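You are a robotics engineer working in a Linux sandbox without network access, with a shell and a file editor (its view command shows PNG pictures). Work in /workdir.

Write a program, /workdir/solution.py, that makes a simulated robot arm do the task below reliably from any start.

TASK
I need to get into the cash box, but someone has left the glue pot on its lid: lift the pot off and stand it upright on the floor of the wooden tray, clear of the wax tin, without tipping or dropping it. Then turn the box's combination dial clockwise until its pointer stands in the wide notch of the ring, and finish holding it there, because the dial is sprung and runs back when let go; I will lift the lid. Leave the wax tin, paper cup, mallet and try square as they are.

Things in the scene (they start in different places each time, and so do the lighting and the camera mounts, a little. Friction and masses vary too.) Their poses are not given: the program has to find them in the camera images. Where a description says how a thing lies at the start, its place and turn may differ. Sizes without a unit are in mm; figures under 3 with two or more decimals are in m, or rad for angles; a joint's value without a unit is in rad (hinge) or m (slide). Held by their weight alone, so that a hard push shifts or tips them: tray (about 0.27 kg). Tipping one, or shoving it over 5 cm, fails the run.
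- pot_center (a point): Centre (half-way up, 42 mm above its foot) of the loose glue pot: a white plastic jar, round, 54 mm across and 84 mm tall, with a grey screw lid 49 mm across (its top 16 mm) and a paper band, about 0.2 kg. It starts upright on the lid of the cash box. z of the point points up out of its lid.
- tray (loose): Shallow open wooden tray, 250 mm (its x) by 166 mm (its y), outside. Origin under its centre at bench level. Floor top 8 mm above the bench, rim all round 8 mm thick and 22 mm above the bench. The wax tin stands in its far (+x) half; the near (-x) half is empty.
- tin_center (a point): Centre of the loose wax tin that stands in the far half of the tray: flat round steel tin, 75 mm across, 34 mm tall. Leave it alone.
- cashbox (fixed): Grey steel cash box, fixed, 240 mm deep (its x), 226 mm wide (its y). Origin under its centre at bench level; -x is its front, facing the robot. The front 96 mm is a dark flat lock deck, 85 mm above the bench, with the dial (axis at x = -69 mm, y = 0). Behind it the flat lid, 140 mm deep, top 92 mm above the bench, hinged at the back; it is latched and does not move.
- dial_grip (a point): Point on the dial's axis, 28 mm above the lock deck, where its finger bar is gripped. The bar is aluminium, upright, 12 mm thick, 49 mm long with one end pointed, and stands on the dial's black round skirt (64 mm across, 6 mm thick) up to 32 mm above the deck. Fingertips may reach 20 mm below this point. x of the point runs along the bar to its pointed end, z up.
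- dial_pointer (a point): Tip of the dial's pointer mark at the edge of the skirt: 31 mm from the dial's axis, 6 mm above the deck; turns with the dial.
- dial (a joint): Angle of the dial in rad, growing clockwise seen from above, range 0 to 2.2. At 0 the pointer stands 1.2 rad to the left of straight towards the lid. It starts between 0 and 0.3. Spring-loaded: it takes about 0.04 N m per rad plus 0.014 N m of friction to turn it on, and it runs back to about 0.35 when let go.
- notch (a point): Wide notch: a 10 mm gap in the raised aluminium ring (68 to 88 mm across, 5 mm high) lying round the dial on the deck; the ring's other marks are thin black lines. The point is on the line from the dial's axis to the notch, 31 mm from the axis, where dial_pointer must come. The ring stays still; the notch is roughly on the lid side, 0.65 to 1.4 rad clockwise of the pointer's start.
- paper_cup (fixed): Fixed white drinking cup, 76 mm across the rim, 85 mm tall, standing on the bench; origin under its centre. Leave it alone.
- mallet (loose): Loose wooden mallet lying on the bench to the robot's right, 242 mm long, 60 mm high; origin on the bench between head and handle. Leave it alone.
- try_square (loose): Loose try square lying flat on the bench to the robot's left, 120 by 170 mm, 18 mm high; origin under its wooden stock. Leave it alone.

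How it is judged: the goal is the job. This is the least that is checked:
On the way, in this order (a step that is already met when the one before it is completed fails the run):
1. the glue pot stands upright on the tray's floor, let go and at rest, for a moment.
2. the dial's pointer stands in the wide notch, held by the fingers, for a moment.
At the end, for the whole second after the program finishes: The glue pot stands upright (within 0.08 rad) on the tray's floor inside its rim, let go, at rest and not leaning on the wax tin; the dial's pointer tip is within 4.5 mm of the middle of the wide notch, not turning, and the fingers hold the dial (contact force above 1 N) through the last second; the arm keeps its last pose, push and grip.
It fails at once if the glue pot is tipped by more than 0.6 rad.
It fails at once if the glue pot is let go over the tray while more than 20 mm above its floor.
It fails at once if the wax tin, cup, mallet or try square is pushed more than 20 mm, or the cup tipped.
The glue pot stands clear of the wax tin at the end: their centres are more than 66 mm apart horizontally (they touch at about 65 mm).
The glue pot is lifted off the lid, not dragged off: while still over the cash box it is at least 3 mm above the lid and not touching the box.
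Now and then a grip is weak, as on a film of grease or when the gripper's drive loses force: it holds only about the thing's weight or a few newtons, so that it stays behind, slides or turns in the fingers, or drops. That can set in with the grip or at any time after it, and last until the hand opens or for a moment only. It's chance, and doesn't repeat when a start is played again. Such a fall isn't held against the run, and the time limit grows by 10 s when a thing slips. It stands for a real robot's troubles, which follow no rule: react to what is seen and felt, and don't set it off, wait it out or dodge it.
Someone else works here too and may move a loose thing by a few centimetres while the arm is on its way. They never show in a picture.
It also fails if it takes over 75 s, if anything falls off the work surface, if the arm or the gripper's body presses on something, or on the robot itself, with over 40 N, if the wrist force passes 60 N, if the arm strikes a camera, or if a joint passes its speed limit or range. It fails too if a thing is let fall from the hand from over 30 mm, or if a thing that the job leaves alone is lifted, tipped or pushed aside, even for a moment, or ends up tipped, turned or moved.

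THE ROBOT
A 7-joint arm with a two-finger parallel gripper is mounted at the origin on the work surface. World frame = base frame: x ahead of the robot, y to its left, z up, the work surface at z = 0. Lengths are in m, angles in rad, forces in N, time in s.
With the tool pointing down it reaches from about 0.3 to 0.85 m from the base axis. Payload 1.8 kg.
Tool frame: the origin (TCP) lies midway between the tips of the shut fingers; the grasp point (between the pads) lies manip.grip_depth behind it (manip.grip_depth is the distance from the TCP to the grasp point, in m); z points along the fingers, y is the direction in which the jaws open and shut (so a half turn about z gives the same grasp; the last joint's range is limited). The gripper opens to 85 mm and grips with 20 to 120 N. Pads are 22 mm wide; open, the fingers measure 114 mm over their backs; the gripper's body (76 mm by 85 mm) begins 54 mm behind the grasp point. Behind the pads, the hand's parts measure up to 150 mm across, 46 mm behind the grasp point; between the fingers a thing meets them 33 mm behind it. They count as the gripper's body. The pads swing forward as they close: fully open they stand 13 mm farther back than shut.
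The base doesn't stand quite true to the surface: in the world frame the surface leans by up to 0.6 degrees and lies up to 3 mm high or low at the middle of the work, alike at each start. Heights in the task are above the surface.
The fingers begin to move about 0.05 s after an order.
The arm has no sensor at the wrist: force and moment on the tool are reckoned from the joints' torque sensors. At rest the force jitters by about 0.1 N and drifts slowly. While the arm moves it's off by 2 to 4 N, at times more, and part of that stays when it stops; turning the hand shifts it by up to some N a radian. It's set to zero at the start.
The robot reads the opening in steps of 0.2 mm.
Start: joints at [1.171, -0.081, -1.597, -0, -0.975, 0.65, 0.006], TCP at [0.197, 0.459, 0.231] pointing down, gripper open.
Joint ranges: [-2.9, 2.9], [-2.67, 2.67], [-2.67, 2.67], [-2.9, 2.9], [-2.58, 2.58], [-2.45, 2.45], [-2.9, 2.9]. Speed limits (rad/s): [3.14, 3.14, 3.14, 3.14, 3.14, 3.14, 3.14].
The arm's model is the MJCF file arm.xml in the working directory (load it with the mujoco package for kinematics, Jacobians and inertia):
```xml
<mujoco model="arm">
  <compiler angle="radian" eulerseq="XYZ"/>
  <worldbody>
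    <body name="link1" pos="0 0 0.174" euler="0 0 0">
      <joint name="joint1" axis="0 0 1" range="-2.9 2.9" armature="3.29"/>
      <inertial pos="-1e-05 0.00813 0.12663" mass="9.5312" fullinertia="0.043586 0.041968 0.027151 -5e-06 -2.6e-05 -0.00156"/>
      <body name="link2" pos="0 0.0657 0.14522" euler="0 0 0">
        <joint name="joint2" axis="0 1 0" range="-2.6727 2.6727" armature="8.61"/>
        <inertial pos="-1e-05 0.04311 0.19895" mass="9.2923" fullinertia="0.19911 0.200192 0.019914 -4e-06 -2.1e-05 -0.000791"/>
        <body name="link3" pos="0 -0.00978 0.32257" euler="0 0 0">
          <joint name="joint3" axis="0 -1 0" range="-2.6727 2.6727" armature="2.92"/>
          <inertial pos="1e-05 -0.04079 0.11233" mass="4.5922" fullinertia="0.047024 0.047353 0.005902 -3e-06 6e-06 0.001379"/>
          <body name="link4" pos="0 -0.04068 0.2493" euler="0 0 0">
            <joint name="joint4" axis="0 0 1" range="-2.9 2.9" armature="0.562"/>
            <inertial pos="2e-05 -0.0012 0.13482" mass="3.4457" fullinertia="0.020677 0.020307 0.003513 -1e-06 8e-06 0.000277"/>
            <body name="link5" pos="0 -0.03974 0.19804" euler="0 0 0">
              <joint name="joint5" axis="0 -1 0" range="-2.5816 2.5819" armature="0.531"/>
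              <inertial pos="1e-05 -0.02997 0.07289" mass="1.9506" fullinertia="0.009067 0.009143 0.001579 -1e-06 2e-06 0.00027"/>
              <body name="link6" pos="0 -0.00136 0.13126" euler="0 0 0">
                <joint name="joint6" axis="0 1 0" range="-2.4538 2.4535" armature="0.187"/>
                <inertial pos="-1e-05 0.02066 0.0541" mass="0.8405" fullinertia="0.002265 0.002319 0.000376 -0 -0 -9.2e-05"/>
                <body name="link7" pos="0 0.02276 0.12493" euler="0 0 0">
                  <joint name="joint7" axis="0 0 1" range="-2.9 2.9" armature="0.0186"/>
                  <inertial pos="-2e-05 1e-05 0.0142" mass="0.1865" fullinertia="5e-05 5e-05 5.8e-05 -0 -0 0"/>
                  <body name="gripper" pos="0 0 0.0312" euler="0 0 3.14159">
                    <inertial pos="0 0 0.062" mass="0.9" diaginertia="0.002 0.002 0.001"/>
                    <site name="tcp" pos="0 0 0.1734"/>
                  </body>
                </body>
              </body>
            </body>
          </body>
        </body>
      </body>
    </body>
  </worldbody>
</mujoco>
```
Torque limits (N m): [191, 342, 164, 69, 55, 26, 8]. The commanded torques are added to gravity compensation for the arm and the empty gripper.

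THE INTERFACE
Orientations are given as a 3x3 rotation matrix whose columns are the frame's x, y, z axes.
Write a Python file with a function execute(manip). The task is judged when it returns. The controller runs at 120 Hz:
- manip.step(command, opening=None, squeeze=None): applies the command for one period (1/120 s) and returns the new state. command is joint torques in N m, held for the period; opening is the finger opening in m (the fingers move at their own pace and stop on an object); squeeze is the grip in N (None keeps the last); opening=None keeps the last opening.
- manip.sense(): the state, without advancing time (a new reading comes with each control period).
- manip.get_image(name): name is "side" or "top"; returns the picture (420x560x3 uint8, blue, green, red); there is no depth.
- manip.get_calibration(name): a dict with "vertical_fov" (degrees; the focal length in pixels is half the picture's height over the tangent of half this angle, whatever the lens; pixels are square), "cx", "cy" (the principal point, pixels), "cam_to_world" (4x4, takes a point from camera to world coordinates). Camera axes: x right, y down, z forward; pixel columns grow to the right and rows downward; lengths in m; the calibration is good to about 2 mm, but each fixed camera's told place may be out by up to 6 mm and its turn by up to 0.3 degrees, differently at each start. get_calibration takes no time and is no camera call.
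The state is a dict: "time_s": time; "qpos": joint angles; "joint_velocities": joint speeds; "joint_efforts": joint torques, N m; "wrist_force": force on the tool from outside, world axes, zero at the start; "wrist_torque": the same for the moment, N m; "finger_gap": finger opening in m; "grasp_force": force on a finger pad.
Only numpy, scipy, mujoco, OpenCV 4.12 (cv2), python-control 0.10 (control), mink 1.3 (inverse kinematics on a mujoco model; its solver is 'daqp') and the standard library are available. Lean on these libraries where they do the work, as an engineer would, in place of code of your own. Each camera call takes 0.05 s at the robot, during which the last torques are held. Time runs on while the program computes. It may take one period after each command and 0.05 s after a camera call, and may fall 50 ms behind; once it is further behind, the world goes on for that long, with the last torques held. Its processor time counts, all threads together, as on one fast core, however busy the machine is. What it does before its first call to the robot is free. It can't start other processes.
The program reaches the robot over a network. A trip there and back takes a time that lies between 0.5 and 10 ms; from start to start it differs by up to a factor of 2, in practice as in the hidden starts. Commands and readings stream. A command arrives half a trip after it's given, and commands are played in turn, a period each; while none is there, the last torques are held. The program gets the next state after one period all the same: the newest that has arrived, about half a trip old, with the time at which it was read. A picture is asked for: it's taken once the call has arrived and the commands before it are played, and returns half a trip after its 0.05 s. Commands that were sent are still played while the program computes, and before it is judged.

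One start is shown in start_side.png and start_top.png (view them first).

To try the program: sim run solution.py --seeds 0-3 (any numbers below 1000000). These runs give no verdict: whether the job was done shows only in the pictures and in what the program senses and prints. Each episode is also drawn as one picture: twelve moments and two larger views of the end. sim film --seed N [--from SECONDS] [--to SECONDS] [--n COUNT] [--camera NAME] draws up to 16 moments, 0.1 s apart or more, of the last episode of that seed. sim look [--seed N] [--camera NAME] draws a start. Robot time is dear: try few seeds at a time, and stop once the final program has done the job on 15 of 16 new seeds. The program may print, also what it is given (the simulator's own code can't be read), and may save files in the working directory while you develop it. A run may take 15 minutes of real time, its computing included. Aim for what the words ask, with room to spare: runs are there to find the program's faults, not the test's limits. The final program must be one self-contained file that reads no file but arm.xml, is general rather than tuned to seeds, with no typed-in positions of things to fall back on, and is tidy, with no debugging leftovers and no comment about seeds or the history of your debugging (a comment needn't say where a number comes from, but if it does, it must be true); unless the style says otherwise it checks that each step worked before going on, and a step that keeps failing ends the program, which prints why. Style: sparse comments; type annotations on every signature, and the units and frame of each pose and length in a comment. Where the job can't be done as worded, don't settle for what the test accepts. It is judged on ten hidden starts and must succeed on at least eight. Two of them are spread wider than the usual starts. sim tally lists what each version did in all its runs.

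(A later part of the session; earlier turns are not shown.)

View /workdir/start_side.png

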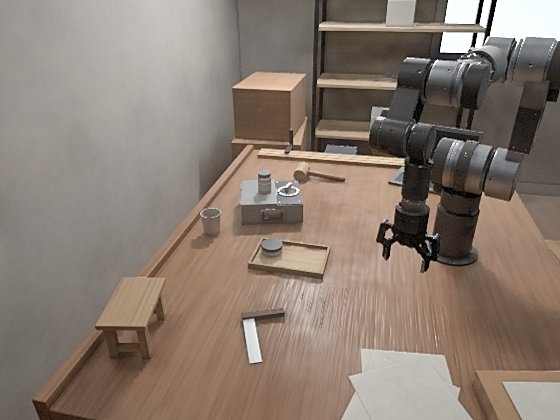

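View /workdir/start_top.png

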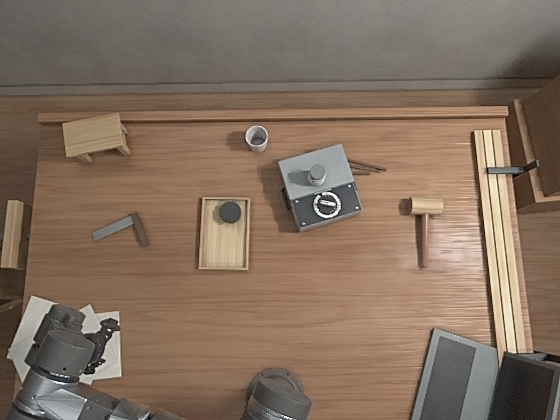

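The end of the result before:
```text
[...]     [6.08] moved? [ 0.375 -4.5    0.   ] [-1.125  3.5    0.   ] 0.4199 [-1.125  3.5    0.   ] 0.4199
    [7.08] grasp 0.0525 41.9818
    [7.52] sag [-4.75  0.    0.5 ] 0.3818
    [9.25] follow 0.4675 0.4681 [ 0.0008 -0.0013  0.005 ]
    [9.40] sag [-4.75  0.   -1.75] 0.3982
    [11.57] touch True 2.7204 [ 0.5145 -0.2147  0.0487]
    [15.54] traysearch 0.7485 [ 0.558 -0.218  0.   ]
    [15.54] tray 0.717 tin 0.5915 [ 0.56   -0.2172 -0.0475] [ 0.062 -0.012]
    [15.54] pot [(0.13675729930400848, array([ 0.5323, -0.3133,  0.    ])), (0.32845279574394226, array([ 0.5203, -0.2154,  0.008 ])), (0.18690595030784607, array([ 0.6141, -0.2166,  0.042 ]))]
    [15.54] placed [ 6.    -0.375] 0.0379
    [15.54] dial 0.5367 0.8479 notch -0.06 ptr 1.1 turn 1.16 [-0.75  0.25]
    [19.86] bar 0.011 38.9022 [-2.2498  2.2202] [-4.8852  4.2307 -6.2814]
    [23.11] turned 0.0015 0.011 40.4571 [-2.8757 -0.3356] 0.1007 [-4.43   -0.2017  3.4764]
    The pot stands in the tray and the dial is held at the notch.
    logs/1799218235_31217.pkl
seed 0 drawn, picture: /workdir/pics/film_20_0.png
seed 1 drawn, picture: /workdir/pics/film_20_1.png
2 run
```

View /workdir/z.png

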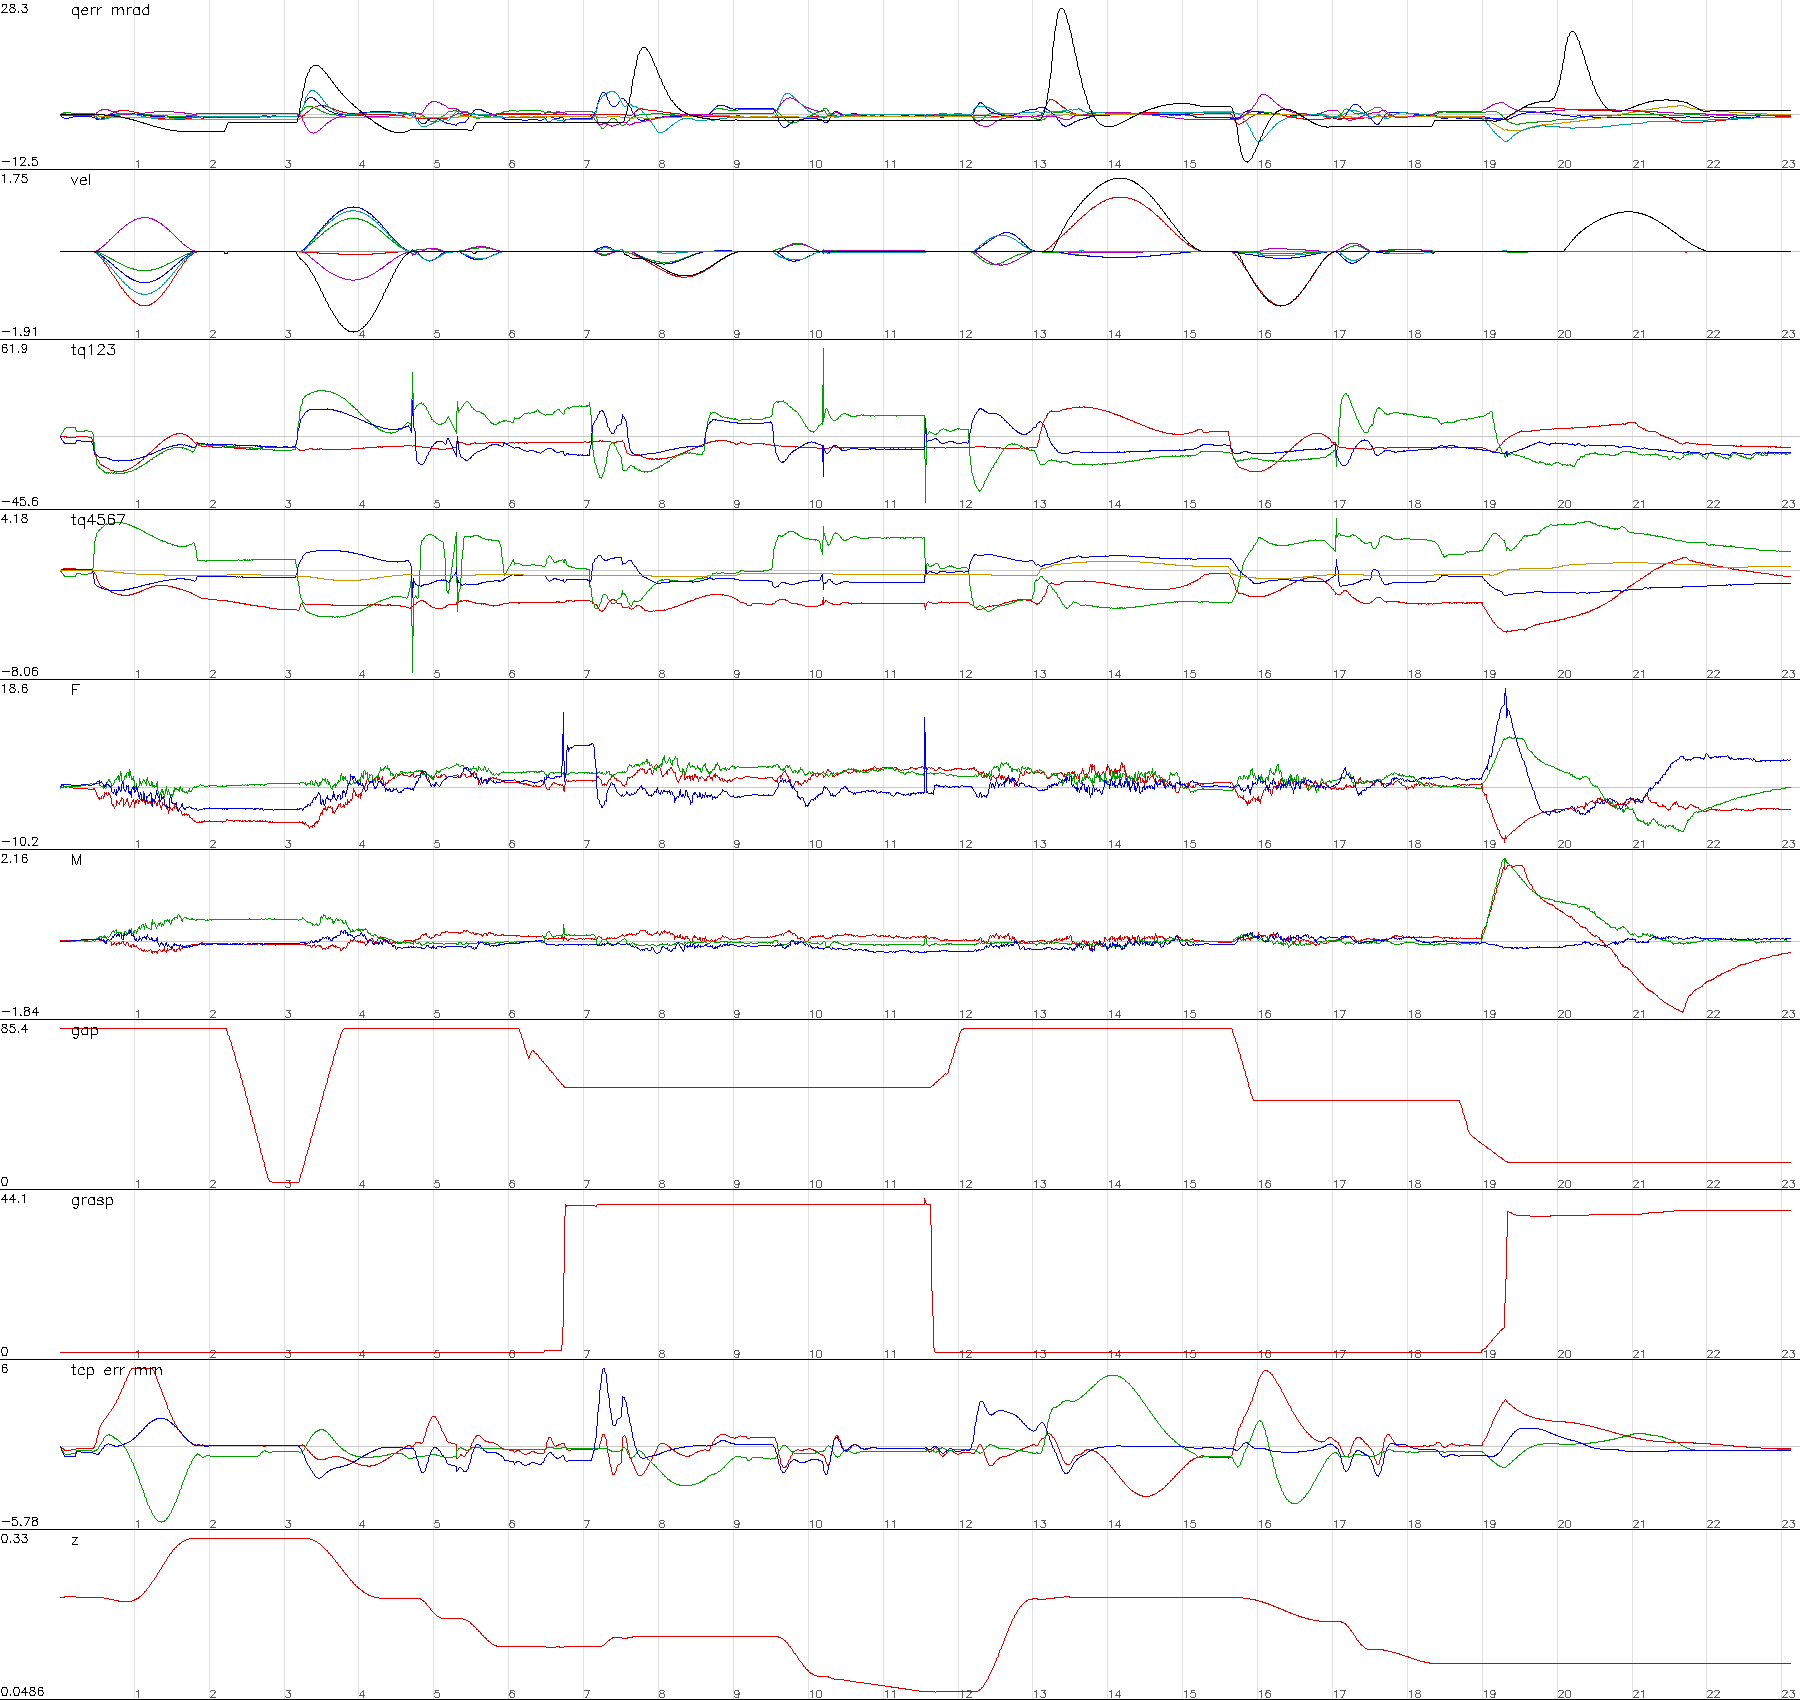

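View /workdir/pics/film_20_1.png

```bash
cd /workdir; cat > snaps.py <<'E'
from dev import *
import glob,sys
fs=sorted(glob.glob('logs/*'));rows=[]
for a in sys.argv[1:]:
    L=pickle.load(open(fs[int(a)] if len(a)<4 else a,'rb'));T=[];r=L['rows']
    last=None
    for t,n,im,(p,R),gap,M in L['img'][2:]:
        c=Camera(L['cal'][n]);c.matrix=M
        if np.hypot(*(p[:2]-[.197,.459]))<.02: q=last
        else: q=p+[0,0,-.0];last=p*[1,1,0]+[0,0,.046]
        u=c.project(q);w=cv2.getRectSubPix(im,(61,61),tuple(map(float,u)));w=cv2.resize(w,None,fx=5,fy=5,interpolation=cv2.INTER_CUBIC)
        w=(255*(w/255)**.7).astype(np.uint8)
        cv2.drawMarker(w,(152,152),(0,255,0),markerSize=10);cv2.putText(w,'%.1f'%t,(3,15),0,.5,(0,255,0));T.append(w)
    T+=[T[0]*0]*(-len(T)%6)
    rows+=[np.hstack(T[i:i+6]) for i in range(0,len(T),6)]
cv2.imwrite('m.png',np.vstack(rows))
E
python snaps.py 0 1
```

View /workdir/m.png

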